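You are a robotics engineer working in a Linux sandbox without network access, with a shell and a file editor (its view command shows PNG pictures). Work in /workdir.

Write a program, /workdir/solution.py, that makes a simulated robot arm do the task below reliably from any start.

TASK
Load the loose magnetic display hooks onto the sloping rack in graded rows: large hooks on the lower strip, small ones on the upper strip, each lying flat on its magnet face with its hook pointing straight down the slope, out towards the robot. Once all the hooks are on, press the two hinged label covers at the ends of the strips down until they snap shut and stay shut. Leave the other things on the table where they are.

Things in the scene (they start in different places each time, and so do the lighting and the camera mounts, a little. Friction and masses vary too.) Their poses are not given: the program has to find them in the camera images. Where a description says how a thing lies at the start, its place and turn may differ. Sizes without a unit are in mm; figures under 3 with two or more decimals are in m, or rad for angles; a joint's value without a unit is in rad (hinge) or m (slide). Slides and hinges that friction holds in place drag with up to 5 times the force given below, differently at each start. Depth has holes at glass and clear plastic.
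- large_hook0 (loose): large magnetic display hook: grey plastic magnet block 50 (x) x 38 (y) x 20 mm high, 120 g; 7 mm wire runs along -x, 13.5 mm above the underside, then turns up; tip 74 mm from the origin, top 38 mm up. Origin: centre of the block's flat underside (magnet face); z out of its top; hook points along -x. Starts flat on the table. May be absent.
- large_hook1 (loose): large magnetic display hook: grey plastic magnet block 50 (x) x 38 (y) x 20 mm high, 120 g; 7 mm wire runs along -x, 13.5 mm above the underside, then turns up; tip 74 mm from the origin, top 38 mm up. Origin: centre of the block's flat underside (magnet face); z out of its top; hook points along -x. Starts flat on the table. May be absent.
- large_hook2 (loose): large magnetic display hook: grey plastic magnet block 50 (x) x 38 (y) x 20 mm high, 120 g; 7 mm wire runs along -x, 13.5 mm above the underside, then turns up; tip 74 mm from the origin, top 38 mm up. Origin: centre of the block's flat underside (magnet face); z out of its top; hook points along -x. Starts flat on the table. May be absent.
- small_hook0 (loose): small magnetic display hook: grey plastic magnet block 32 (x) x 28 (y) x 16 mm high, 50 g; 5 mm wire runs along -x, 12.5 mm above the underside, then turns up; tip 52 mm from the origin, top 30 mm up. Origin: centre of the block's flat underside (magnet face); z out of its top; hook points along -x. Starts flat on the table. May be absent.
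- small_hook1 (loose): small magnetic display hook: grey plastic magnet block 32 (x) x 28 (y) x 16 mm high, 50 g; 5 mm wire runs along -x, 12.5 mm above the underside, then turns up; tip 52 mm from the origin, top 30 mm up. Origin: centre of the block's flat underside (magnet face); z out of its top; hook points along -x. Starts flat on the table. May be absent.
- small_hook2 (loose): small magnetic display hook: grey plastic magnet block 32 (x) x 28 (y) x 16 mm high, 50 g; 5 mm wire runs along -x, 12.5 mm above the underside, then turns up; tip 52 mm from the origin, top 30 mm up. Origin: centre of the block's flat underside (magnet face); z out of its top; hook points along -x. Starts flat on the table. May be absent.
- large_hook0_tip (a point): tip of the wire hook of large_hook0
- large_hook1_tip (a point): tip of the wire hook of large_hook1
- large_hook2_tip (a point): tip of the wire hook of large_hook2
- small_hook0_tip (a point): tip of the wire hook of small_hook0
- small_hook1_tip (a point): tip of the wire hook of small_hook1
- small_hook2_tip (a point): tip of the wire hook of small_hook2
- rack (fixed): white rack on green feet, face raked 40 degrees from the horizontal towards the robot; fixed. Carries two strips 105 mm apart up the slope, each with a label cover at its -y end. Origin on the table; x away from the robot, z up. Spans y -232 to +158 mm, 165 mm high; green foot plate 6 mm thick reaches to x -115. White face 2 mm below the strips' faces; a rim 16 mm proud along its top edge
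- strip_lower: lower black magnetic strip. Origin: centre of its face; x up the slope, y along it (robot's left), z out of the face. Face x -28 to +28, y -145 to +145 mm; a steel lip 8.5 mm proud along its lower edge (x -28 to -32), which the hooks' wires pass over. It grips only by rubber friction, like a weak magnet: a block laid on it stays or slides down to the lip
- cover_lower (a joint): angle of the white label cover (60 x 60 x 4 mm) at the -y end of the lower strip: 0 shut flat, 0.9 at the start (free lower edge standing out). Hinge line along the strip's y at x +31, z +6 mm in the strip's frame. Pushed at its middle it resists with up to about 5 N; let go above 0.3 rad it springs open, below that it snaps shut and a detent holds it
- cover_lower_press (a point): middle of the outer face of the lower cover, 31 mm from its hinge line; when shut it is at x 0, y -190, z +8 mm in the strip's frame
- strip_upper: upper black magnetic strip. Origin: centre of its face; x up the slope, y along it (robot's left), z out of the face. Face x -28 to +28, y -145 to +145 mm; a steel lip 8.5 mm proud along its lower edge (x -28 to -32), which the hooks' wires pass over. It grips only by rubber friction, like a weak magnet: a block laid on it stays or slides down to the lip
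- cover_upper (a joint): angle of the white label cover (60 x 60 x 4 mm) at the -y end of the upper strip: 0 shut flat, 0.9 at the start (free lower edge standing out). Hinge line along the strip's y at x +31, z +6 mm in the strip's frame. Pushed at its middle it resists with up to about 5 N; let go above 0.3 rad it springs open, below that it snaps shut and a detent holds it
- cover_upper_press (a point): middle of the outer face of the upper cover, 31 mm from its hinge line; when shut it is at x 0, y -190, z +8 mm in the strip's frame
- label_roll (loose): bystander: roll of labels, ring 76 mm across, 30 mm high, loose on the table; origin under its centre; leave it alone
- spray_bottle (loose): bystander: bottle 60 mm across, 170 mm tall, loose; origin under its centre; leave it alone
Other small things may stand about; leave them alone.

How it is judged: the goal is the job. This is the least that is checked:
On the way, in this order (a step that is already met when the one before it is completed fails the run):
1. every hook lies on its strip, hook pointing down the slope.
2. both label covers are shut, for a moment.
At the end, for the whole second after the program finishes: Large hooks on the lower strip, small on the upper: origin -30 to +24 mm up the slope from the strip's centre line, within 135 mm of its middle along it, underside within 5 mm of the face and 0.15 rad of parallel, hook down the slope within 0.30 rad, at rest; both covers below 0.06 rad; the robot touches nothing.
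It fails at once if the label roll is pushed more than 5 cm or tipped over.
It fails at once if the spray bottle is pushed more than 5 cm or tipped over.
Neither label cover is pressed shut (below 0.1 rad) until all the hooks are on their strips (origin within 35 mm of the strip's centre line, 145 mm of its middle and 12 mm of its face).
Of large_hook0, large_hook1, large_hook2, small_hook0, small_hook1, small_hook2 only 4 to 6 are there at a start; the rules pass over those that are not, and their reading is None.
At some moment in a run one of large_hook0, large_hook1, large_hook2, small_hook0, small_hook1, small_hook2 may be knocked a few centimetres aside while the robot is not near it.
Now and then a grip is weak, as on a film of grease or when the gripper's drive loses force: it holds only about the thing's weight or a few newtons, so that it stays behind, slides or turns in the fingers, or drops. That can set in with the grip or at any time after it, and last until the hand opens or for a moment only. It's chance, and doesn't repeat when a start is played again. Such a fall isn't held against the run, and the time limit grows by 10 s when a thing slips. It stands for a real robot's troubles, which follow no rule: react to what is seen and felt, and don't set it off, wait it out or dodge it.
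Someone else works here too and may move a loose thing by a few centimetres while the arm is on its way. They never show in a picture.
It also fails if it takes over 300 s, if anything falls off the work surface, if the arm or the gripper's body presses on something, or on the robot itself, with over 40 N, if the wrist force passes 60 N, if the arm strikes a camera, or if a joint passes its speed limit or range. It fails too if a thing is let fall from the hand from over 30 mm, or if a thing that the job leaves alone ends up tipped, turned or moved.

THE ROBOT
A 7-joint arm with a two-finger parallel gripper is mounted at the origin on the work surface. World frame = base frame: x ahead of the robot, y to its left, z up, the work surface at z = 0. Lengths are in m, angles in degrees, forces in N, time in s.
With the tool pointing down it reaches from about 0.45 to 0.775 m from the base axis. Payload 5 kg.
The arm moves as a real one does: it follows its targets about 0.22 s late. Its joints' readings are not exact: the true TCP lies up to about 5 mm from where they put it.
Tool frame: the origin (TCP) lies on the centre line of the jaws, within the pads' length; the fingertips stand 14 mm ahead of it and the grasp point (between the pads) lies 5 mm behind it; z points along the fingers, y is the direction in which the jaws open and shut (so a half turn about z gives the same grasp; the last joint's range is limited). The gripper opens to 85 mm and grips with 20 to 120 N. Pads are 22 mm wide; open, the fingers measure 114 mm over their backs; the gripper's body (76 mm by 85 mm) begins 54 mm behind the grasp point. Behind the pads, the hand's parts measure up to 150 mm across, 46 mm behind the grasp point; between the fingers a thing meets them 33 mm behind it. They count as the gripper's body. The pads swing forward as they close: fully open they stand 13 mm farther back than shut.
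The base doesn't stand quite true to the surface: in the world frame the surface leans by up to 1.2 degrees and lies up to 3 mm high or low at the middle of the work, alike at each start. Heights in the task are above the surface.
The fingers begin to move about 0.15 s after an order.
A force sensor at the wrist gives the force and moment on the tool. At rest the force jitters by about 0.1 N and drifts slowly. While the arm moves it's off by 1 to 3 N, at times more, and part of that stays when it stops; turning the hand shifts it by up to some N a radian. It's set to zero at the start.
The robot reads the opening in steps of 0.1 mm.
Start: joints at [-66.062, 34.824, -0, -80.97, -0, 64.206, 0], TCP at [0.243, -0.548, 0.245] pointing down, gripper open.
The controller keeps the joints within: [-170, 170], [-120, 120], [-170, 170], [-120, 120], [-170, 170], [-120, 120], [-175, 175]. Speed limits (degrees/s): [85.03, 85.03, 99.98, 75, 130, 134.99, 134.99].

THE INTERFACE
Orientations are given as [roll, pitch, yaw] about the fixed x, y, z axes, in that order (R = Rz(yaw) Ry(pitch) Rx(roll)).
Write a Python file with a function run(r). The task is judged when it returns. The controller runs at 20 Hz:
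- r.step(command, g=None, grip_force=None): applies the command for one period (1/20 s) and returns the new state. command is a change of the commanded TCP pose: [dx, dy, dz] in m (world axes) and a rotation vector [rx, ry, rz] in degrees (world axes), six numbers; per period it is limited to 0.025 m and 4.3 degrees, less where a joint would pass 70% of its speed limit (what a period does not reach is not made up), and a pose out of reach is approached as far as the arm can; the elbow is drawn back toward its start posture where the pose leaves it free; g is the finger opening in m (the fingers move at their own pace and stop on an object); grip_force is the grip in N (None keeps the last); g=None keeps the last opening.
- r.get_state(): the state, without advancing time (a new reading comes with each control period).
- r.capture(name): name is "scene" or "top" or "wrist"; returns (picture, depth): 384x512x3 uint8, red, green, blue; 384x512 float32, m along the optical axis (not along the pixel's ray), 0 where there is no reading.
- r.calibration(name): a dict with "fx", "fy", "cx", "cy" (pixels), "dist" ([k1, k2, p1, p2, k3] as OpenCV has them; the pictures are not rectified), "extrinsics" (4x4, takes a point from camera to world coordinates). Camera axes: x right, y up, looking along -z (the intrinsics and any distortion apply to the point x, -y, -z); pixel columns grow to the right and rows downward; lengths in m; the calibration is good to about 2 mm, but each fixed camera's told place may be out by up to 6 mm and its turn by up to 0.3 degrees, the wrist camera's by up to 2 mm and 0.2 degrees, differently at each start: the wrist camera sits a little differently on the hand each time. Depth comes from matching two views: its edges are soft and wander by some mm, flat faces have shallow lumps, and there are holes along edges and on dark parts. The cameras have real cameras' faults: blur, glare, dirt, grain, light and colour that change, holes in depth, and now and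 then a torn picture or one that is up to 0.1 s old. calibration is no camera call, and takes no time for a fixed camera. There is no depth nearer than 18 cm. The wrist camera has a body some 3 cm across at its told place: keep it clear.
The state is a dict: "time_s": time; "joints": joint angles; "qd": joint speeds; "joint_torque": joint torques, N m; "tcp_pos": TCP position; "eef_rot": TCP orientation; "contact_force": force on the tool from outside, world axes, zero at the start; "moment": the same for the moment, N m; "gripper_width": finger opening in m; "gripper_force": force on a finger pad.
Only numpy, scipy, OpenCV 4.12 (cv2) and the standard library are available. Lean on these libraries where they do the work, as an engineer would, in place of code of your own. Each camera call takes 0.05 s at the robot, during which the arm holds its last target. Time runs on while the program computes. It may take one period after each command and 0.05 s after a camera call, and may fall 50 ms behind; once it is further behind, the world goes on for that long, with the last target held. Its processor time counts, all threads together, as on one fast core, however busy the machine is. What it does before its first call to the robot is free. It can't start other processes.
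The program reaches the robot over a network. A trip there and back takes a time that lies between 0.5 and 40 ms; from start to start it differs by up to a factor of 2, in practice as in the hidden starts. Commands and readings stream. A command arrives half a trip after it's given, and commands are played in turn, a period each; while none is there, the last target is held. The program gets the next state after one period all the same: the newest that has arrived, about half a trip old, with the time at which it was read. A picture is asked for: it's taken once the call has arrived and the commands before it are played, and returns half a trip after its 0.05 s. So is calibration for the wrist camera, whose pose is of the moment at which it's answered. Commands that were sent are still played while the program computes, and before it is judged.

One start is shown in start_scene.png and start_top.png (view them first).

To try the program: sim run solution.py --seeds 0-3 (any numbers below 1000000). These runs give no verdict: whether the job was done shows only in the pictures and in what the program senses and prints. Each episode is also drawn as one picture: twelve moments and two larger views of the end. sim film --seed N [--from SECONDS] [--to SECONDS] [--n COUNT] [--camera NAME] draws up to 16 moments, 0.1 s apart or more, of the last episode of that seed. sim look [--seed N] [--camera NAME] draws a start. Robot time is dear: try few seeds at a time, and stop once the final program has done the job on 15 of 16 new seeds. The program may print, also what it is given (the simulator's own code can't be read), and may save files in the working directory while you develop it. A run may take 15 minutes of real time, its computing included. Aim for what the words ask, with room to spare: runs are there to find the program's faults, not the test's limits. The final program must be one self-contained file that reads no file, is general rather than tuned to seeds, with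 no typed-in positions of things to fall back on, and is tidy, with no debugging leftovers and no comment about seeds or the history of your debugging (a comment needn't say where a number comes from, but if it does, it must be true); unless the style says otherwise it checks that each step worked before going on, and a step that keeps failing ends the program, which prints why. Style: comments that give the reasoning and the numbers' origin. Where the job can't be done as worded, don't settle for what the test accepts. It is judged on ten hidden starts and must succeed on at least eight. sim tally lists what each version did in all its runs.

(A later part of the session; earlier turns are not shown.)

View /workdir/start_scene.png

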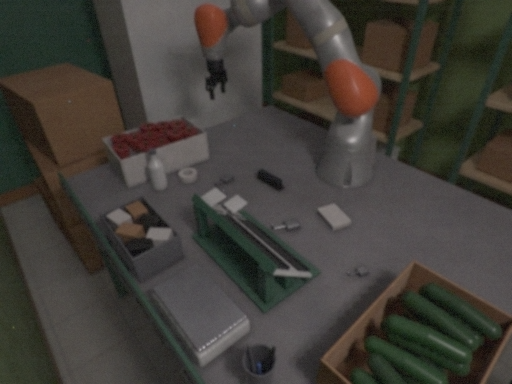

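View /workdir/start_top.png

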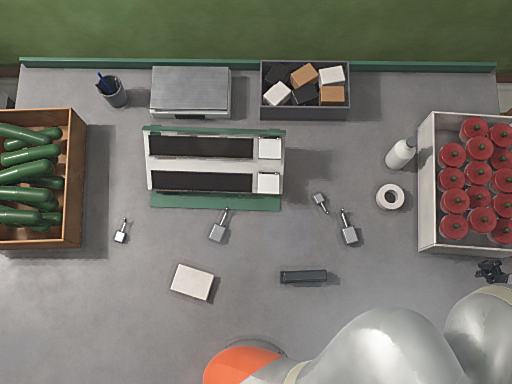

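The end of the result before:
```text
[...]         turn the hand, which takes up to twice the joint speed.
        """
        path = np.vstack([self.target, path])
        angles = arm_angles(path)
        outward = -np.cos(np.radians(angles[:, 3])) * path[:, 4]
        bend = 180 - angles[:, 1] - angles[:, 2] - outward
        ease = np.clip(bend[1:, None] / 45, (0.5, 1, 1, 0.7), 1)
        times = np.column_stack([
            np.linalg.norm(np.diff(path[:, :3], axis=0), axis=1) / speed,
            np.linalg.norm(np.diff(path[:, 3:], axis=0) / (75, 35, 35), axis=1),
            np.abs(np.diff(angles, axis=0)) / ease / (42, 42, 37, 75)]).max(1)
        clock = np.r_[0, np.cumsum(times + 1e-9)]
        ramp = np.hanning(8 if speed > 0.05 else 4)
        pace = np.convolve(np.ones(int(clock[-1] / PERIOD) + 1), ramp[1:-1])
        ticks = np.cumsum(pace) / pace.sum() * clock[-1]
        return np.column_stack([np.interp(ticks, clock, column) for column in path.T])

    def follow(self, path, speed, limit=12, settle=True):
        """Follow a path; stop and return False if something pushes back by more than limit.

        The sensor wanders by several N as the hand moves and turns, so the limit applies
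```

```bash
cd /workdir && sim run solution.py --seeds 308-315 | grep -v drawn; ls pics | grep _30
```

```bash
cd /workdir && sed -n 720,1080p solution.py
```

```bash
cd /workdir && sed -n 1080,1425p solution.py
```

```text
seed 308: ran (119.85 s, 7.0 s of it while the program computed)
  peaks (forces smoothed over 0.04 s; joint_speed as a share of its limit): {'wrist_N': 23.19, 'joint_speed': 0.48}; upsets: ['large_hook0 was moved 21 mm at 31.8 s', 'large_hook2 knocked at 57.0 s']
  printed:
      13.1 s  found 2 large and 2 small hooks
      16.5 s  the large hook at [0.462 0.253 0.001] goes to its strip
      33.9 s  the large hook at [ 0.408 -0.29   0.004] goes to its strip
      50.1 s  the small hook at [0.575 0.32  0.002] goes to its strip
      70.9 s  the small hook at [ 0.542 -0.264  0.005] goes to its strip
     117.9 s  covers (upper, lower): -0.01 rad, -0.01 rad
     117.9 s  done: large at [-3. 46.  0.] mm, large at [-2.  2.  0.] mm, small at [-12.  90.   0.] mm, small at [-11.   8.   0.] mm
seed 309: ran (164.23 s, 7.02 s of it while the program computed)
  peaks (forces smoothed over 0.04 s; joint_speed as a share of its limit): {'wrist_N': 21.19, 'joint_speed': 0.53}; upsets: ['large_hook1 knocked at 48.7 s']
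  printed:
      13.3 s  found 3 large and 3 small hooks
      15.7 s  the large hook at [0.438 0.16  0.001] goes to its strip
      32.7 s  the large hook at [ 0.499 -0.255  0.005] goes to its strip
      51.4 s  the large hook at [ 0.379 -0.256  0.004] goes to its strip
      56.8 s  the hook slipped out of the fingers
      63.7 s  the large hook at [ 0.369 -0.228  0.003] goes to its strip
      80.2 s  the small hook at [0.44  0.039 0.002] goes to its strip
      97.7 s  the small hook at [0.468 0.33  0.001] goes to its strip
     116.3 s  the small hook at [0.554 0.403 0.001] goes to its strip
     132.5 s  the small hook at [0.561 0.287 0.002] goes to its strip
     162.1 s  covers (upper, lower): -0.01 rad, -0.01 rad
     162.1 s  done: large at [ -3. 117.   0.] mm, large at [-3.  8.  1.] mm, large at [ -0. -69.   0.] mm, small at [-11. -70.   0.] mm, small at [-12.   8.   1.] mm, small at [-13.  88.   1.] mm
seed 310: ran (168.45 s, 8.18 s of it while the program computed)
  peaks (forces smoothed over 0.04 s; joint_speed as a share of its limit): {'wrist_N': 22.99, 'joint_speed': 0.53}
  printed:
      13.6 s  found 3 large and 2 small hooks
      16.0 s  the large hook at [0.407 0.139 0.001] goes to its strip
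      33.5 s  the large hook at [ 0.382 -0.231  0.004] goes to a free spot
      38.3 s  the hook slipped out of the fingers
      46.0 s  the large hook at [ 0.5   -0.262  0.005] goes to its strip
      65.8 s  the small hook at [0.462 0.301 0.001] goes to its strip
      85.9 s  the small hook at [0.382 0.246 0.001] goes to its strip
     105.1 s  the large hook at [ 0.382 -0.233  0.003] goes to a free spot
     119.2 s  the large hook at [ 0.402 -0.155  0.003] goes to its strip
     166.4 s  covers (upper, lower): 0.00 rad, -0.00 rad
     166.4 s  done: large at [-3. 87.  0.] mm, large at [-2.  8.  1.] mm, large at [ -1. -71.   1.] mm, small at [-12.  88.   1.] mm, small at [-12.   9.   0.] mm
seed 311: ran (140.25 s, 6.33 s of it while the program computed)
  peaks (forces smoothed over 0.04 s; joint_speed as a share of its limit): {'wrist_N': 21.87, 'joint_speed': 0.5}; upsets: ['large_hook2 knocked at 37.4 s']
  printed:
      13.6 s  found 3 large and 3 small hooks
      17.4 s  the large hook at [0.514 0.313 0.   ] goes to its strip
      34.9 s  the large hook at [0.422 0.034 0.001] goes to its strip
      51.5 s  the large hook at [ 0.449 -0.287  0.004] goes to its strip
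      70.9 s  the small hook at [0.437 0.166 0.001] goes to its strip
      89.8 s  the small hook at [0.404 0.26  0.   ] goes to its strip
     108.6 s  the small hook at [ 0.445 -0.129  0.002] goes to its strip
     138.2 s  covers (upper, lower): -0.01 rad, -0.01 rad
     138.2 s  done: large at [-2. 43.  1.] mm, large at [ -3. 115.   0.] mm, large at [ -1. -68.   0.] mm, small at [-13.  87.   1.] mm, small at [-11.   8.   0.] mm, small at [-11. -70.   0.] mm
seed 312: ran (187.37 s, 9.89 s of it while the program computed)
  peaks (forces smoothed over 0.04 s; joint_speed as a share of its limit): {'wrist_N': 24.52, 'joint_speed': 0.55}; upsets: ['large_hook0 was moved 31 mm at 14.8 s', 'large_hook1 knocked at 22.1 s']
  printed:
      13.2 s  found 2 large and 3 small hooks
      27.9 s  the large hook at [0.411 0.009 0.004] goes to a free spot
      42.9 s  the large hook at [0.445 0.103 0.003] goes to its strip
      61.3 s  the large hook at [ 0.351 -0.281  0.005] goes to its strip
      77.6 s  the small hook at [0.551 0.329 0.003] goes to its strip
      95.3 s  the small hook at [0.453 0.356 0.002] goes to its strip
     116.4 s  the small hook at [ 0.545 -0.24   0.007] goes to a free spot
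     132.4 s  the small hook at [ 0.457 -0.002  0.004] goes to its strip
     159.6 s  the small hook at [ 0.313 -0.013  0.005] is no longer there
     185.5 s  covers (upper, lower): -0.01 rad, -0.01 rad
     185.5 s  done: large at [-2. 85.  0.] mm, large at [-1.  5.  0.] mm, small at [-11.   6.   0.] mm, small at [-10. -72.   0.] mm, small at [-12.  85.   0.] mm
seed 313: ran (119.89 s, 6.1 s of it while the program computed)
  peaks (forces smoothed over 0.04 s; joint_speed as a share of its limit): {'wrist_N': 21.65, 'joint_speed': 0.62}; upsets: ['large_hook0 was moved 16 mm at 31.8 s', 'small_hook1 knocked at 66.8 s']
  printed:
      13.5 s  found 2 large and 2 small hooks
      17.6 s  the large hook at [0.389 0.247 0.001] goes to its strip
      37.3 s  the large hook at [ 0.493 -0.179  0.004] goes to its strip
      53.5 s  the small hook at [0.465 0.358 0.002] goes to its strip
      69.6 s  the small hook at [ 0.429 -0.297  0.005] goes to its strip
     118.0 s  covers (upper, lower): -0.00 rad, -0.00 rad
     118.0 s  done: large at [-3. 88.  1.] mm, large at [-1.  8.  1.] mm, small at [-12.  88.   1.] mm, small at [-11.   9.   1.] mm
seed 314: ran (157.78 s, 6.84 s of it while the program computed)
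  peaks (forces smoothed over 0.04 s; joint_speed as a share of its limit): {'wrist_N': 25.31, 'joint_speed': 0.51}; upsets: ['large_hook0 was moved 18 mm at 34.1 s', 'large_hook2 knocked at 38.8 s']
  printed:
      13.2 s  found 3 large and 1 small hooks
      17.2 s  the large hook at [0.472 0.067 0.004] goes to its strip
      35.9 s  the large hook at [ 0.467 -0.253  0.006] goes to its strip
      42.8 s  the hook slipped out of the fingers
      49.4 s  the large hook at [ 0.447 -0.11   0.005] goes to its strip
      67.0 s  the large hook at [ 0.435 -0.371  0.007] goes to a free spot
      80.6 s  the large hook at [ 0.438 -0.252  0.005] goes to its strip
      85.2 s  the hook slipped out of the fingers
      90.9 s  the small hook at [0.441 0.    0.004] goes to its strip
     108.4 s  the large hook at [ 0.438 -0.252  0.005] goes to its strip
     155.9 s  covers (upper, lower): -0.00 rad, -0.01 rad
     155.9 s  done: large at [-1.  9.  1.] mm, large at [-2. 87.  0.] mm, large at [  0. -70.   1.] mm, small at [-11.  88.   1.] mm
seed 315: ran (140.29 s, 6.24 s of it while the program computed)
  peaks (forces smoothed over 0.04 s; joint_speed as a share of its limit): {'wrist_N': 26.92, 'joint_speed': 0.47}; upsets: ['small_hook0 knocked at 87.8 s']
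  printed:
      13.4 s  found 2 large and 2 small hooks
      20.7 s  the large hook at [ 0.458 -0.105  0.004] goes to its strip
      39.0 s  the large hook at [ 0.481 -0.317  0.005] goes to its strip
      58.3 s  the small hook at [0.43  0.06  0.002] goes to a free spot
      72.6 s  the small hook at [ 0.43  -0.024  0.003] goes to its strip
      89.9 s  the small hook at [0.437 0.35  0.001] goes to its strip
     138.3 s  covers (upper, lower): -0.01 rad, -0.01 rad
     138.3 s  done: large at [-3.  7.  1.] mm, large at [-3. 87.  0.] mm, small at [-12.  85.   0.] mm, small at [-12.   8.   1.] mm
8 run
film_30_6.png
film_62_300.png
film_62_301.png
film_62_302.png
film_62_303.png
film_62_304.png
film_62_305.png
film_62_306.png
film_62_307.png
film_70_308.png
film_70_309.png
```

```text
        The sensor wanders by several N as the hand moves and turns, so the limit applies
        to the change over the last half second, and a wider one to the whole move.
        """
        forces = [self.force]
        poses = self.timed(path, speed)
        for i in range(len(poses) + 20 * settle):
            self.step(poses[i] if i < len(poses) else None)
            for push, allowed in ((self.force - forces[-10:][0], limit),
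                                  (self.force - forces[0], limit + 8)):
                if np.linalg.norm(push) > allowed:
                    self.halt(push)
                    return False
            forces.append(self.force)
            # Lag cuts corners by a centimetre or so; more means commands are being dropped.
            if np.linalg.norm(np.array(self.trail) - self.state["tcp_pos"], axis=1).min() > 0.02:
                self.wait(0.8)
                self.resync()
                raise Setback("the arm did not follow its path")
            if self.held_width and self.state["gripper_width"] < self.held_width - 0.006:
                self.held_width = None
                self.wait(0.6)
                raise Setback("the hook slipped out of the fingers")
            if i > len(poses) + 3 and np.abs(self.state["qd"]).max() < 0.4:
                break
        error = np.abs(self.measured() - self.target)
        if settle and (error[:3].max() > 0.0012 or error[3:].max() > 0.6):
            self.resync()   # the controller dropped a little of the path
        return True

    def resync(self):
        self.target = self.measured()
        self.trail = deque([self.target[:3]], maxlen=12)   # the targets of the last 0.6 s

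    def halt(self, push):
        """Take back the target's lead on the arm, with a brief kick away from the push."""
        stop = self.measured()
        away = np.r_[push / np.linalg.norm(push), 0, 0, 0]
        lead = np.abs((stop - self.target) / ([0.015] * 3 + [2] * 3)).max()
        for pose in np.linspace(self.target, stop + 0.003 * away, int(lead) + 2)[1:]:
            self.step(pose)
        self.step(stop + 0.0002 * away)
        self.wait(0.25)

    def move(self, T, speed, **options):
        return self.follow(np.linspace(self.target, pose_of(T), 6)[1:], speed, **options)

    def set_opening(self, opening, wait=True):
        self.opening, self.held_width = opening, None
        widths = []
        while wait and len(widths) < 50 and (len(widths) < 7 or np.ptp(widths[-3:]) > 0.0003):
            self.step()
            widths.append(self.state["gripper_width"])
        return self.state["gripper_width"]


# ---------------------------------------------------------------- the job

@dataclass
class Grasp:
    tool: np.ndarray      # tool frame in the world when the fingers close
    in_hook: np.ndarray   # tool frame in the hook's frame once they have squared it up
    width: float          # of the block between the pads
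    opening: float
    rest: int = 0         # how the hook is to lie afterwards
    slipped: bool = False


def across_grasp(kind, lean, flip=0, roll=0, along=0.0, lift=0.0):
    """The tool in the hook's frame for a grasp across the block's width.

    The lowest corner of the fingertips is just over the support, and the part of the pads
    that meets the block, 7 mm ahead of the TCP, is near the hook's centre of mass.
    """
    T = frame(z=flip, y=lean, x=180 + roll)
    tips = grid([-PAD_HALF, PAD_HALF], np.array([-1, 1]) * (kind.width / 2 + 0.012), TIP_AHEAD)
    T[:2, 3] = np.array([along - 0.002, 0]) - 0.007 * T[:2, 2]
    T[2, 3] = TIP_CLEARANCE + lift - apply(T, tips)[:, 2].min()
    return T


def lengthwise_grasp(kind, side, lean, flip, lift=0.0):
    """The same for a grasp on the block's ends, to one side of the wire and leaning outwards."""
    T = frame(x=-side * lean, z=90 + flip) @ frame(x=180)
    tips = apply(T, grid([-PAD_HALF, PAD_HALF], 0, TIP_AHEAD))
    T[1, 3] = side * (kind.radius + 0.003 - (side * tips[:, 1]).min())
    T[2, 3] = TIP_CLEARANCE + lift - tips[:, 2].min()
    return T


def thickness_grasp(kind, side, lean, flip):
    """A grasp on the upper edge of a hook that lies on its side, magnet face to top."""
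    T = frame((-0.002, side * kind.width / 2, kind.height / 2), x=-side * 90)
    return T @ frame(-0.3 * kind.width * UP, z=flip, y=lean, x=180) @ frame(-TIP_AHEAD * UP)


def corner_grasp(kind, side, flip):
    """A grasp on the ends of a hook that lies on its back, slanting in over one long edge.

    A quarter turn about the jaws' axis then lays the hook on its side. The pads are a
    little off centre, to keep their lower corners off the table.
    """
    T = frame((0, side * kind.width / 2, 0), x=-side * 135)
    return (T @ frame((0, side * 0.0045, -kind.height / 2), z=90 + flip, x=180)
            @ frame(-TIP_AHEAD * UP))


class Job:
    # Camera stops that cover the ground within the arm's reach: right of the rack, before
    # it and left of it; and a second round from other angles, for what the first missed.
    STOPS = [(0.47, -0.31, -80), (0.47, 0.0, 0), (0.47, 0.31, 80)]
    WIDE_STOPS = [(0.36, -0.29, -38), (0.56, -0.32, -30), (0.44, 0.0, 0), (0.56, 0.32, 30),
                  (0.36, 0.29, 38)]

    def __init__(self, robot):
        self.arm = Arm(robot)
        self.wrist = Camera(robot, "wrist")
        self.camera_mount = np.linalg.inv(self.arm.T) @ self.wrist.place()
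        top = Camera(robot, "top").view()
        points = top.cloud[top.valid][::11].astype(float)
        self.table = frame_on(*fit_plane(points, UP, np.zeros(3), (0.03, 0.015, 0.008, 0.005)))
        self.map = HeightMap(top, self.table)
        self.rack = rough_rack(top, self.table)
        self.hooks = []
        self.decoys = []     # places where a doubtful match proved not to be a hook
        self.troubles = []   # places where a try went wrong
        self.detours = 0     # moves to a free spot since a hook last reached its strip
        self.fingers = {}
        self.stops = list(self.WIDE_STOPS)   # from where the table is still to be searched
        # How many hooks of each size there are: for certain, from the first survey, and at
        # most, since one that is knocked far may be counted again in its new place.
        self.certain, self.suspected = dict.fromkeys(KINDS, 0), dict.fromkeys(KINDS, 0)
        self.load = np.zeros((0, 3))   # the held hook's outermost points, in the tool frame

    def say(self, text):
        print(f"{self.arm.state['time_s']:6.1f} s  {text}")

    def strip(self, kind):
        return self.rack @ frame((kind.strip_x, 0, 0))

    # ------------------------------------------------------------ getting about

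    def travel(self, goal):
        """Swing round the base to a tool frame, as low as the obstacles allow."""
        start, end = self.arm.target, pose_of(goal)
        poses = np.linspace(start, end, 60)
        # Interpolating the wrist in polar coordinates keeps it within reach all the way.
        wrists = np.array([wrist_of(self.arm.T), wrist_of(goal)])
        radius = np.linspace(*np.hypot(wrists[:, 0], wrists[:, 1]), len(poses))
        bearing = np.radians(np.linspace(*azimuth(wrists), len(poses)))
        turns = rotations(poses).as_matrix()
        poses[:, 0] = radius * np.cos(bearing) + WRIST_TO_TCP * turns[:, 0, 2]
        poses[:, 1] = radius * np.sin(bearing) + WRIST_TO_TCP * turns[:, 1, 2]
        opening = self.arm.held_width or self.arm.opening
        body = np.vstack([finger_points(opening)[::5], hand_points(opening), self.load])
        placed = body @ turns.transpose(0, 2, 1) + poses[:, None, :3]
        # 20 mm to spare, as the arm's lag cuts corners; one hump, without dips in between.
        floor = poses[:, 2] + np.maximum(self.map.intrusion(placed) + 0.02, 0)
        hump = np.minimum(np.maximum.accumulate(floor), np.maximum.accumulate(floor[::-1])[::-1])
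        hump = ndimage.uniform_filter1d(ndimage.maximum_filter1d(hump, 9), 7)
        poses[:, 2] = np.maximum(hump, poses[:, 2])
        poses[[0, -1], 2] = floor[[0, -1]]
        if not self.arm.follow(np.vstack([poses, end]), 0.3):
            raise Setback("the hand met something on its way")
        if np.abs(self.arm.target - end).max() > 1e-6:
            self.arm.move(goal, 0.05)

    def withdraw(self, direction, distance):
        goal = shifted(self.arm.T, direction * distance)
        self.arm.move(goal, 0.1, limit=30, settle=False)

    def touch(self, direction, distance, force):
        """Creep on until something pushes back; True if it did.

        A contact is some 100 N/mm stiff and the arm runs on for about 0.1 s, so this
        speed keeps the peak near half the 60 N limit.
        """
        goal = shifted(self.arm.T, direction * distance)
        return not self.arm.move(goal, 0.0035, limit=force)

    # ------------------------------------------------------------ looking

    def look(self, close_up=False):
        """Take a wrist view and update the table plane, the obstacles and the hooks."""
        view = self.wrist.view(holding=len(self.load) > 0)
        self.map.update(view)
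        points = view.cloud[view.valid][::23].astype(float)
        normal, centre = fit_plane(points, self.table[:3, 2], self.table[:3, 3],
                                   (0.015, 0.005, 0.002))
        if np.mean(np.abs((points - centre) @ normal) < 0.002) > 0.3 and normal[2] > 0.999:
            self.table = frame_on(normal, centre)
        # A doubtful match neither revives a known decoy nor overrules a better sighting.
        settled = self.decoys + [old.pos for old in self.hooks
                                 if old.misfit < SURE and not view.sees_through(old)]
        sighted = find_hooks(view, self.height_of)
        found = [hook for hook in sighted if hook.misfit < SURE or close_up or
                 all(np.linalg.norm(hook.pos - place) > 0.02 for place in settled)]

        def replaced(old):
            """Either its place is now empty, or it was found again at most a knock away."""
            return view.sees_through(old) or any(
                np.linalg.norm(new.pos - old.pos) < (0.045 if new.kind is old.kind else 0.02)
                for new in found)

        self.hooks = [old for old in self.hooks if not replaced(old)] + found
        for kind in KINDS:
            seen = sum(hook.kind is kind and hook.misfit < SURE for hook in self.hooks)
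            self.suspected[kind] = min(3, max(self.suspected[kind], seen))
        return view, found

    def height_of(self, points):
        """Height over the rack's face for points that are over it, else over the table."""
        x, y, z = np.moveaxis(local(self.rack.astype(points.dtype), points), -1, 0)
        over_rack = (x > -0.04) & (x < 0.17) & (y > -0.24) & (y < 0.165) & (z > -0.008)
        return np.where(over_rack, z, local(self.table.astype(points.dtype), points)[..., 2])

    def over_rack(self, offset, pitch):
        """A tool frame that faces the rack, offset from the middle of the lower strip."""
        return frame(self.rack[:3, 3], z=azimuth(self.rack[:3, 0])) @ frame(offset, y=pitch, x=180)

    def go_to_rack_view(self, y, x):
        """From here the camera sees both strips and covers over the open fingers."""
        self.arm.set_opening(FULL_OPEN, wait=False)
        self.travel(self.over_rack((x - 0.02, y, 0.23), -18))

    def check_rack(self):
        """Look at the rack afresh, twice if need be: only what is seen now counts as on it."""
        expected = sum(self.seated(hook) for hook in self.hooks)
        self.hooks = [hook for hook in self.hooks if not self.seated(hook)]
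        for y, x in ((-0.02, 0), (0.04, -0.02)):
            self.go_to_rack_view(y, x)
            view, _ = self.look()
            if sum(self.seated(hook) for hook in self.hooks) >= expected:
                break
        return view

    def learn_fingers(self):
        """Note which pixels the fingers cover when they hold each size of block."""
        for kind in KINDS:
            self.arm.set_opening(kind.width - 0.001)
            hole = self.wrist.view().hole.astype(np.uint8)
            self.fingers[kind] = cv2.dilate(cv2.morphologyEx(hole, cv2.MORPH_OPEN, disc(4)),
                                            disc(2)) > 0

    def measure_rack(self):
        for y, x in ((-0.02, 0), (0.02, 0.02), (-0.05, 0.03)):
            self.go_to_rack_view(y, x)
            rack = exact_rack(self.wrist.view(), self.rack)
            if rack is not None:
                self.rack = rack
                self.look()
                return
        raise Failure("the wrist camera does not find the rack's strips")

    def survey(self, stops):
        """Look down at the table from (x, y, yaw) stops."""
        self.arm.set_opening(FULL_OPEN, wait=False)
        for x, y, yaw in stops:
            self.travel(frame((x, y, 0.32), z=yaw, x=180))
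            self.look()

    def seated(self, hook):
        """On its own strip, flat and pointing down the slope, well inside the limits."""
        T = np.linalg.inv(self.strip(hook.kind)) @ hook.T
        x, y, z = T[:3, 3]
        return (hook.rest == 0 and -0.02 < x < 0.014 and abs(y) < 0.128 and abs(z) < 0.003
                and angle_between(T[:3, 2], UP) < 5.5 and abs(azimuth(T[:3, 0])) < 9)

    def missing(self, counts):
        return (len(self.hooks) < 4 or
                any(sum(h.kind is kind for h in self.hooks) < n for kind, n in counts.items()))

    # ------------------------------------------------------------ planning

    def squared(self, hook):
        """The hook's frame, laid exactly onto the table or strip if it lies flat on it."""
        for support in (self.table, self.rack):
            normal, gap = support[:3, 2], local(support, hook.pos)[2]
            if abs(gap) < 0.0025 and angle_between(hook.T[:3, 2], normal) < 4:
                return frame_on(normal, hook.pos - normal * gap / 2, hook.T[:3, 0])
        return hook.T

    def clear(self, hook, grasp, check_fingers):
        """Whether a grasp keeps off the obstacles. Fingers need a close view to tell."""
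        if self.map.intrusion(apply(grasp.tool, hand_points(grasp.opening))) > -0.003:
            return False
        tips = apply(grasp.tool, finger_points(grasp.opening))
        if grasp.width == hook.kind.length:   # these pass the hook's own wire by design
            tips = tips[np.abs(local(hook.T, tips)[:, 1]) > hook.kind.radius + 0.006]
        return not check_fingers or self.map.intrusion(tips, padded=False) < 0.0015

    def across_grasps(self, hook, leans, flips, off_centre=False):
        """Grasps in reach, best first. Rolling by 7 degrees shifts the wrist by 35 mm."""
        kind, T = hook.kind, self.squared(hook)
        # Gap to each finger, shift along the block, and extra height for a low obstacle.
        if off_centre:
            rolls = (0, 7, -7, 13, -13)
            fits = ((0.006, -0.33 * kind.length, 0), (0.006, 0.37 * kind.length, 0))
        else:
            rolls = (0, 7, -7)
            fits = ((0.009, 0, 0), (0.006, 0, 0), (0.006, -0.006, 0), (0.006, 0.005, 0),
                    (0.005, 0, 0.004))
        for roll, lean, flip in product(rolls, leans, flips):
            for gap, along, lift in fits:
                planned = across_grasp(kind, lean, flip, roll, along, lift)
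                if not reachable(T @ planned):
                    continue
                in_hook = frame(planned[:3, 3] * (1, 0, 1), z=flip, y=lean, x=180)
                yield Grasp(T @ planned, in_hook, kind.width, kind.width + 2 * gap)

    def lengthwise_grasps(self, hook):
        """For a hook that lies with one side against something."""
        kind, T = hook.kind, self.squared(hook)
        leans = (0, 12, 24, 34) if kind is LARGE else (0, 12, 24)   # more only nips a corner
        for lift, lean, side, flip, gap in product((0, 0.004), leans, (1, -1), (0, 180),
                                                   (0.008, 0.005)):
            in_hook = lengthwise_grasp(kind, side, lean, flip, lift)
            if reachable(T @ in_hook):
                yield Grasp(T @ in_hook, in_hook, kind.length, kind.length + 2 * gap)

    def thickness_grasps(self, hook):
        """Tilted to 42 degrees and let go, the block falls flat: it balances at about 32."""
        kind, side = hook.kind, np.sign(hook.rest)
        for lean, flip, gap in product((0, 12, -12), (0, 180), (0.009, 0.005)):
            in_hook = thickness_grasp(kind, side, lean, flip)
            if reachable(hook.T @ in_hook):
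                yield Grasp(hook.T @ in_hook, in_hook, kind.height, kind.height + 2 * gap,
                            rest=(90 - 42) * side)

    def corner_grasps(self, hook):
        """For a hook on its back; failing these, it is carried as it is to where there is room."""
        kind = hook.kind
        for side, flip, gap in product((1, -1), (0, 180), (0.008, 0.005)):
            in_hook = corner_grasp(kind, side, flip)
            if reachable(hook.T @ in_hook):
                yield Grasp(hook.T @ in_hook, in_hook, kind.length, kind.length + 2 * gap,
                            rest=90 * side)
        for lean, flip, gap in product((-10, 0, -20, 10, -30, 20), (0, 180), (0.009, 0.006)):
            in_hook = frame(kind.height * UP, x=180) @ across_grasp(kind, lean, flip)
            if reachable(hook.T @ in_hook):
                yield Grasp(hook.T @ in_hook, in_hook, kind.width, kind.width + 2 * gap, rest=180)

    def free_slot(self, hook):
        """The frame in which the hook is to come down on its strip."""
        strip = self.strip(hook.kind)
        others = [local(strip, apply(h.T, h.kind.outline)) for h in self.hooks if h is not hook]
        taken = np.concatenate([[np.inf]] + [
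            p[(np.abs(p - (-0.005, 0, 0)) < (0.035, 0.2, 0.04)).all(1), 1] for p in others])
        need = hook.kind.width / 2 + 0.007 + FINGER_THICKNESS + 0.002   # an opened finger
        for y in np.r_[SLOTS, np.arange(0.116, -0.101, -0.002)]:
            if np.abs(taken - y).min() > need:
                return strip @ frame((hook.kind.seat_x + LIP_GAP, y, 0))
        return None

    def plan(self, hook, check_fingers):
        """A grasp or None, and whether it reaches the strip without a regrip."""
        slot = self.free_slot(hook)
        leans = () if slot is None else self.placing_leans(hook.kind, slot)
        if hook.rest:
            righting = self.corner_grasps if hook.rest == 180 else self.thickness_grasps
            choices = [(righting(hook), False)]
        else:
```

```text
        else:
            any_lean = (0, 10, -10, 20, -20, 30, -30)
            choices = [
                (self.across_grasps(hook, leans, (0,)), True),
                (self.across_grasps(hook, any_lean, (0, 180)), False),
                (self.lengthwise_grasps(hook), False),
                (self.across_grasps(hook, any_lean, (0, 180), off_centre=True), False)]
        for grasps, direct in choices:
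            for grasp in grasps:
                if self.clear(hook, grasp, check_fingers):
                    return grasp, direct
        return None, False

    @staticmethod
    def placing_leans(kind, slot):
        return [lean for lean in kind.leans
                if reachable(slot @ frame((0, 0, 0.02)) @ across_grasp(kind, lean))]

    def staging_spot(self, hook, grasp):
        """The nearest bare place at which the hook can be put down and gripped again."""
        kind = hook.kind
        slot = self.strip(kind) @ frame((kind.seat_x, 0, 0))
        if grasp.rest == 180:
            regrips = [kind.lying(180) @ corner_grasp(kind, *way)
                       for way in product((1, -1), (0, 180))]
        else:
            regrips = [across_grasp(kind, (self.placing_leans(kind, slot) or [max(kind.leans)])[0])]

        def possible(tool):
            inward = -0.01 * tool[:3, 3] / np.linalg.norm(tool[:3, 3])   # should it land a bit off
            return (reachable(tool) and reachable(shifted(tool, inward)) and
                    self.map.intrusion(apply(tool, hand_points(grasp.opening))) < -0.012)

        room = np.vstack([grid(np.arange(-0.025, 0.04, 0.01), np.arange(-0.04, 0.041, 0.01), 0),
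                          grid(np.arange(-kind.tip - 0.005, 0, 0.01), [-0.01, 0.01], 0)])
        spots = grid(np.arange(0.43, 0.68, 0.025), np.arange(-48, 49, 3), np.arange(-120, 121, 30))
        radius, bearing, yaw = spots[:, 0], np.radians(spots[:, 1]), spots[:, 1] + spots[:, 2]
        xy = radius[:, None] * np.column_stack([np.cos(bearing), np.sin(bearing)])
        xy = np.vstack([xy, np.tile(hook.pos[:2], (17, 1))])
        yaw = np.r_[yaw, azimuth(hook.pos) + np.arange(-120, 121, 15)]
        # Rough seconds of travel: there, and from there to the rack.
        effort = (np.linalg.norm(xy - hook.pos[:2], axis=1) / 0.2 + np.abs(yaw) / 100
                  + np.abs(wrap(yaw - azimuth(hook.T[:3, 0]))) / 100 + np.abs(xy[:, 1]) / 0.25)
        normal = self.table[:3, 2]
        for i in np.argsort(effort):
            pos = np.r_[xy[i], 0]
            pos[2] = -local(self.table, pos)[2] / normal[2]
            heading = np.radians(yaw[i])
            T = frame_on(normal, pos, (np.cos(heading), np.sin(heading), 0))
            points = apply(T, room)
            unseen = np.mean(self.map.near[self.map.cells(points)] < -0.5)
            if self.map.intrusion(points) > 0.005 or unseen > 0.2:
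                continue
            if (possible(T @ kind.lying(grasp.rest) @ grasp.in_hook)
                    and any(possible(T @ regrip) for regrip in regrips)):
                return T
        raise Setback("there is no free spot on which to regrip the hook")

    # ------------------------------------------------------------ handling

    def rise_over(self, tool, hook):
        """How far over a tool frame the open hand is clear of everything, and the hook is
        well beyond the 18 cm at which depth starts."""
        camera = tool @ self.camera_mount
        short = 0.245 - local(camera, hook.pos)[2]
        hand = np.vstack([finger_points(FULL_OPEN), hand_points(FULL_OPEN)])
        return max(np.clip(short / -camera[2, 2], 0.08, 0.16),
                   self.map.intrusion(apply(tool, hand)) + 0.025)

    def hover(self, tool, hook):
        self.travel(shifted(tool, self.rise_over(tool, hook) * UP))
        if self.arm.opening < FULL_OPEN:
            self.arm.set_opening(FULL_OPEN)

    def overhead(self, hook):
        """A tool frame that puts the camera straight over the hook, where nothing is hidden."""
        back = frame(-self.camera_mount[:3, 3] * (1, 1, 0))
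        tools = [frame(hook.pos, z=azimuth(hook.pos) + turn, x=180) @ back
                 for turn in (0, 40, -40, 80, -80, 120, -120, 150, -150)]
        return min(tools, key=lambda tool: (not reachable(tool), self.rise_over(tool, hook)))

    def find_again(self, hook):
        """Take a view from close by and return the hook as it lies now."""
        _, found = self.look(close_up=True)
        near = [h for h in found if h.kind is hook.kind and h.misfit < SURE + 0.04
                and np.linalg.norm(h.pos - hook.pos) < 0.07]
        if not near:
            if hook.misfit >= SURE and not self.seated(hook):
                self.decoys.append(hook.pos)
            self.hooks = [h for h in self.hooks if np.linalg.norm(h.pos - hook.pos) > 0.02]
            raise Setback(f"the {hook} is no longer there")
        return min(near, key=lambda h: np.linalg.norm(h.pos - hook.pos))

    def approach(self, hook):
        """Look at the hook from over its grasp; return it as it lies now, with its plan."""
        grasp, direct = self.plan(hook, check_fingers=False)
        from_above = False
        for _ in range(4):
            if grasp:
                self.hover(grasp.tool, hook)
            elif not from_above:
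                self.hover(self.overhead(hook), hook)
                from_above = True
            else:
                break
            hook = self.find_again(hook)
            if self.seated(hook):
                break
            grasp, direct = self.plan(hook, check_fingers=True)
            # The camera's mounting error cancels only if the hand keeps its heading.
            if grasp and abs(pose_of(grasp.tool)[3] - self.arm.target[3]) < 45:
                break
        return hook, grasp, direct

    def pick(self, hook, grasp):
        arm = self.arm
        arm.set_opening(grasp.opening, wait=False)
        self.travel(shifted(grasp.tool, 0.04 * UP))
        if self.wrist.view().sees_through(hook):
            raise Setback("the hook was moved at the last moment")
        if not arm.move(grasp.tool, 0.045, limit=5):
            raise Setback("the fingers met something on the way down")
        width = arm.set_opening(0.0)
        self.hooks.remove(hook)
        if not -0.007 < width - grasp.width < 0.004:   # pads that grip by their tips read narrow
            raise Setback(f"the fingers closed to {width / MM:.1f} mm, not on the block")
        arm.held_width = width
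        self.load = local(grasp.in_hook, hook.kind.extremes)
        self.withdraw(UP if hook.rest else hook.T[:3, 2], 0.02)

    def check_grip(self, view, kind, grasp):
        """Update the grasp if the hook has slipped; return by how many degrees it turned."""
        if grasp.width != kind.width or grasp.rest:
            grasp.slipped = True   # only the usual grasp is measured: assume the worst
            return 0
        along, up, pitch = slip_in_hand(view, self.fingers[kind], kind,
                                        self.arm.T @ np.linalg.inv(grasp.in_hook))
        up = min(up, 0)   # a hook does not slip upwards, but may read 2 mm high
        if np.hypot(along, up) > 0.0025 or pitch:
            self.say(f"the hook has slid {np.hypot(along, up) / MM:.0f} mm and turned "
                     f"{pitch:.0f} degrees in the fingers")
            middle = kind.height / 2 * UP
            slip = frame(middle + (along, 0, up), y=pitch) @ frame(-middle)
            grasp.in_hook, grasp.slipped = np.linalg.inv(slip) @ grasp.in_hook, True
            self.load = local(grasp.in_hook, kind.extremes)
        return abs(pitch)

    def set_down(self, kind, grasp, spot):
        """Lower the held hook until it rests on the surface at spot, and let go.

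        Return False, still holding it, if it has turned in the fingers on the way.
        """
        arm, normal, goal = self.arm, spot[:3, 2], spot @ kind.lying(grasp.rest)
        self.travel(shifted(goal @ grasp.in_hook, 0.02 * normal + 0.045 * UP))
        turned = self.check_grip(self.wrist.view(), kind, grasp)
        tool = goal @ grasp.in_hook
        if turned > MAX_TURN or (turned and not reachable(shifted(tool, 0.02 * normal))):
            return False
        # The picture may miss a slip of 4 mm, so the slow part starts higher than that.
        doubt = 0.010 if grasp.slipped else 0.007
        path = [pose_of(shifted(tool, rise * normal)) for rise in (0.02, doubt)]
        arm.follow(path, 0.07, limit=6, settle=False)
        # Should that have stopped early, creeping on tells a real contact from a false one.
        to_go = shifted(tool, -0.008 * normal)[:3, 3] - arm.target[:3]
        if not self.touch(to_go / np.linalg.norm(to_go), np.linalg.norm(to_go), 2.5):
            raise Setback("the hook met no surface")
        if (arm.target[:3] - tool[:3, 3]) @ normal > 0.014:
            self.withdraw(UP, 0.02)
            raise Setback("something is in the way of the hook")
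        self.load = self.load[:0]
        if grasp.rest % 90:
            # It leans on the lower finger, which has little room and must not lift it again.
            arm.set_opening(grasp.width + 0.006)
            self.hooks.append(Hook(kind, spot, 0, DOUBTFUL))
            self.withdraw(-arm.T[:3, 2], 0.035)
        else:
            arm.set_opening(grasp.width + 0.014)
            self.hooks.append(Hook(kind, goal, grasp.rest, DOUBTFUL))
            self.withdraw(-arm.T[:3, 2] + 0.5 * UP, 0.022)
        return True

    def put_on_strip(self, hook, grasp):
        """Return False, still holding the hook, if this grasp does not get it there."""
        # Stop short of the strip, where the camera sees it over the held block.
        kind = hook.kind
        x, _, z = frame(y=-RAKE)[:3, 0] * kind.strip_x
        self.travel(self.over_rack((x - 0.085, 0.01, z + 0.11), -8))
        view, _ = self.look()
        turned = self.check_grip(view, kind, grasp)
        slot = self.free_slot(hook)
        if slot is None or turned > MAX_TURN:
            return False
        if grasp.slipped:
            slot = slot @ frame((0.002, 0, 0))
        return (reachable(slot @ frame((0, 0, 0.02)) @ grasp.in_hook)
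                and self.set_down(kind, grasp, slot))

    def put_on_table(self, hook, grasp):
        for _ in range(3):
            if self.set_down(hook.kind, grasp, self.staging_spot(hook, grasp)):
                return
        raise Setback("the hook keeps turning in the fingers")

    def handle(self, hook):
        """Take a hook one step nearer to its strip."""
        hook, grasp, direct = self.approach(hook)
        if self.seated(hook):
            return
        if grasp is None:
            raise Setback(f"there is no room to grip the {hook}")
        self.say(f"the {hook} goes to " + ("its strip" if direct else "a free spot")
                 + (", to be righted" if hook.rest else ""))
        if not direct:
            self.staging_spot(hook, grasp)   # make sure of one before lifting the hook
        self.pick(hook, grasp)
        try:
            if direct and self.put_on_strip(hook, grasp):
                self.detours = 0
                return
        except Setback as why:
            if not self.arm.held_width:
                raise
            self.say(why)
        self.put_on_table(hook, grasp)
        self.detours += 1
        if self.detours > MAX_DETOURS:
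            raise Failure(f"regripping does not get a {hook.kind.name} hook onto its strip")

    def recover(self):
        """Empty the hand, get clear and look under it, for hooks in any posture."""
        arm = self.arm
        arm.held_width = None
        if arm.state["gripper_width"] > 0.003 and arm.state["gripper_force"] > GRIP_FORCE / 2:
            # Something is still held, in an unknown way: lower it rather than drop it.
            room = -self.map.intrusion(apply(arm.T, finger_points(0.04)))
            if room > 0.01:
                arm.move(shifted(arm.T, (0.005 - room) * UP), 0.012, limit=3)
        arm.set_opening(max(arm.state["gripper_width"] + 0.012, 0.03))
        self.load = self.load[:0]
        self.withdraw(UP, 0.04)
        x, y = arm.target[:2] * max(0.95, 0.44 / np.hypot(*arm.target[:2]))
        self.survey([(x, y, azimuth(arm.target))])

    def next_hook(self):
        """Large hooks first and near ones first, but last of all those that gave trouble."""
        def rank(hook):
            troubles = sum(np.linalg.norm(hook.pos - place) < 0.02 for place in self.troubles)
            return troubles, hook.kind is SMALL, np.linalg.norm(hook.pos - self.arm.target[:3])

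        return min((hook for hook in self.hooks if not self.seated(hook)), key=rank, default=None)

    def load_rack(self):
        """Handle hooks until a fresh look at the rack shows them all in place."""
        searches = 0
        for _ in range(MAX_MOVES):
            hook = self.next_hook()
            try:
                if hook:
                    self.handle(hook)
                    continue
                if self.stops and len(self.hooks) < 6:
                    self.stops.sort(key=lambda stop: abs(stop[1] - self.arm.target[1]))
                    self.survey([self.stops.pop(0)])
                    continue
                self.check_rack()
                if self.next_hook():
                    continue
                if searches == 2:
                    if self.missing(self.certain):
                        raise Failure("a hook is missing")
                    self.suspected = dict(self.certain)
                if not self.missing(self.suspected):
                    return
                searches += 1
                self.stops = list(self.STOPS if searches == 1 else self.WIDE_STOPS)
            except Setback as why:
                self.say(why)
                self.troubles.append(hook.pos if hook else self.arm.target[:3])
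                if len(self.troubles) > MAX_SETBACKS:
                    raise Failure(f"too many setbacks; the last: {why}")
                self.recover()
        raise Failure("the hooks do not stay in place")

    # ------------------------------------------------------------ covers

    def press_cover(self, strip):
        """Push a cover round its hinge with the shut fingertips, then press it home."""
        lean = 20   # between the cover's normals when open and when shut, and in reach

        def tool_at(angle):
            """A corner of the tips lies on the cover, their middle 36 mm from the hinge."""
            tilt = np.degrees(angle)
            corner = PAD_HALF * abs(np.sin(np.radians(tilt - lean)))
            return (strip @ frame((HINGE_X, COVER_Y, HINGE_Z), y=tilt)
                    @ frame((-0.036, 0, 0.002 + corner), y=lean - tilt, x=180)
                    @ frame((0, 0, -TIP_AHEAD)))

        arm, normal = self.arm, strip[:3, 2]
        arm.set_opening(0.0, wait=False)
        self.travel(shifted(tool_at(COVER_OPEN), 0.02 * UP))
        # The cover resists with up to 5 N, and snaps shut by itself below 0.3 rad.
        if arm.follow([pose_of(tool_at(a)) for a in np.linspace(COVER_OPEN, 0.15, 10)], 0.03,
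                      limit=15):
            self.touch(-normal, 0.010, 6)
        self.withdraw(-arm.T[:3, 2], 0.04)

    def open_covers(self):
        """The strips whose cover is not seen shut, upper first: open, it overhangs the lower."""
        view = self.check_rack()
        strips = [self.strip(kind) for kind in (SMALL, LARGE)]
        angles = [cover_angle(view, strip) for strip in strips]
        self.say("covers (upper, lower): " +
                 ", ".join("not seen" if a is None else f"{a:.2f} rad" for a in angles))
        return [strip for strip, a in zip(strips, angles) if a is None or a > 0.06]

    def shut_covers(self):
        strips = [self.strip(kind) for kind in (SMALL, LARGE)]
        for _ in range(3):
            for strip in strips:
                self.press_cover(strip)
            strips = self.open_covers()
            if not strips:
                return
        raise Failure("a label cover does not stay shut")

    def run(self):
        self.survey(self.STOPS[:1])
        self.learn_fingers()
        self.measure_rack()
        self.survey(self.STOPS[1:])
        self.certain = dict(self.suspected)
        self.say(f"found {self.certain[LARGE]} large and {self.certain[SMALL]} small hooks")
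        self.load_rack()
        self.shut_covers()
        if self.missing(self.suspected) or self.next_hook():
            self.load_rack()
        self.say("done: " + ", ".join(
            f"{h.kind.name} at {np.round(local(self.strip(h.kind), h.pos) / MM)} mm"
            for h in self.hooks))


def run(r):
    try:
        Job(r).run()
    except (Failure, Setback) as why:
        print(f"stopped: {why}")
```

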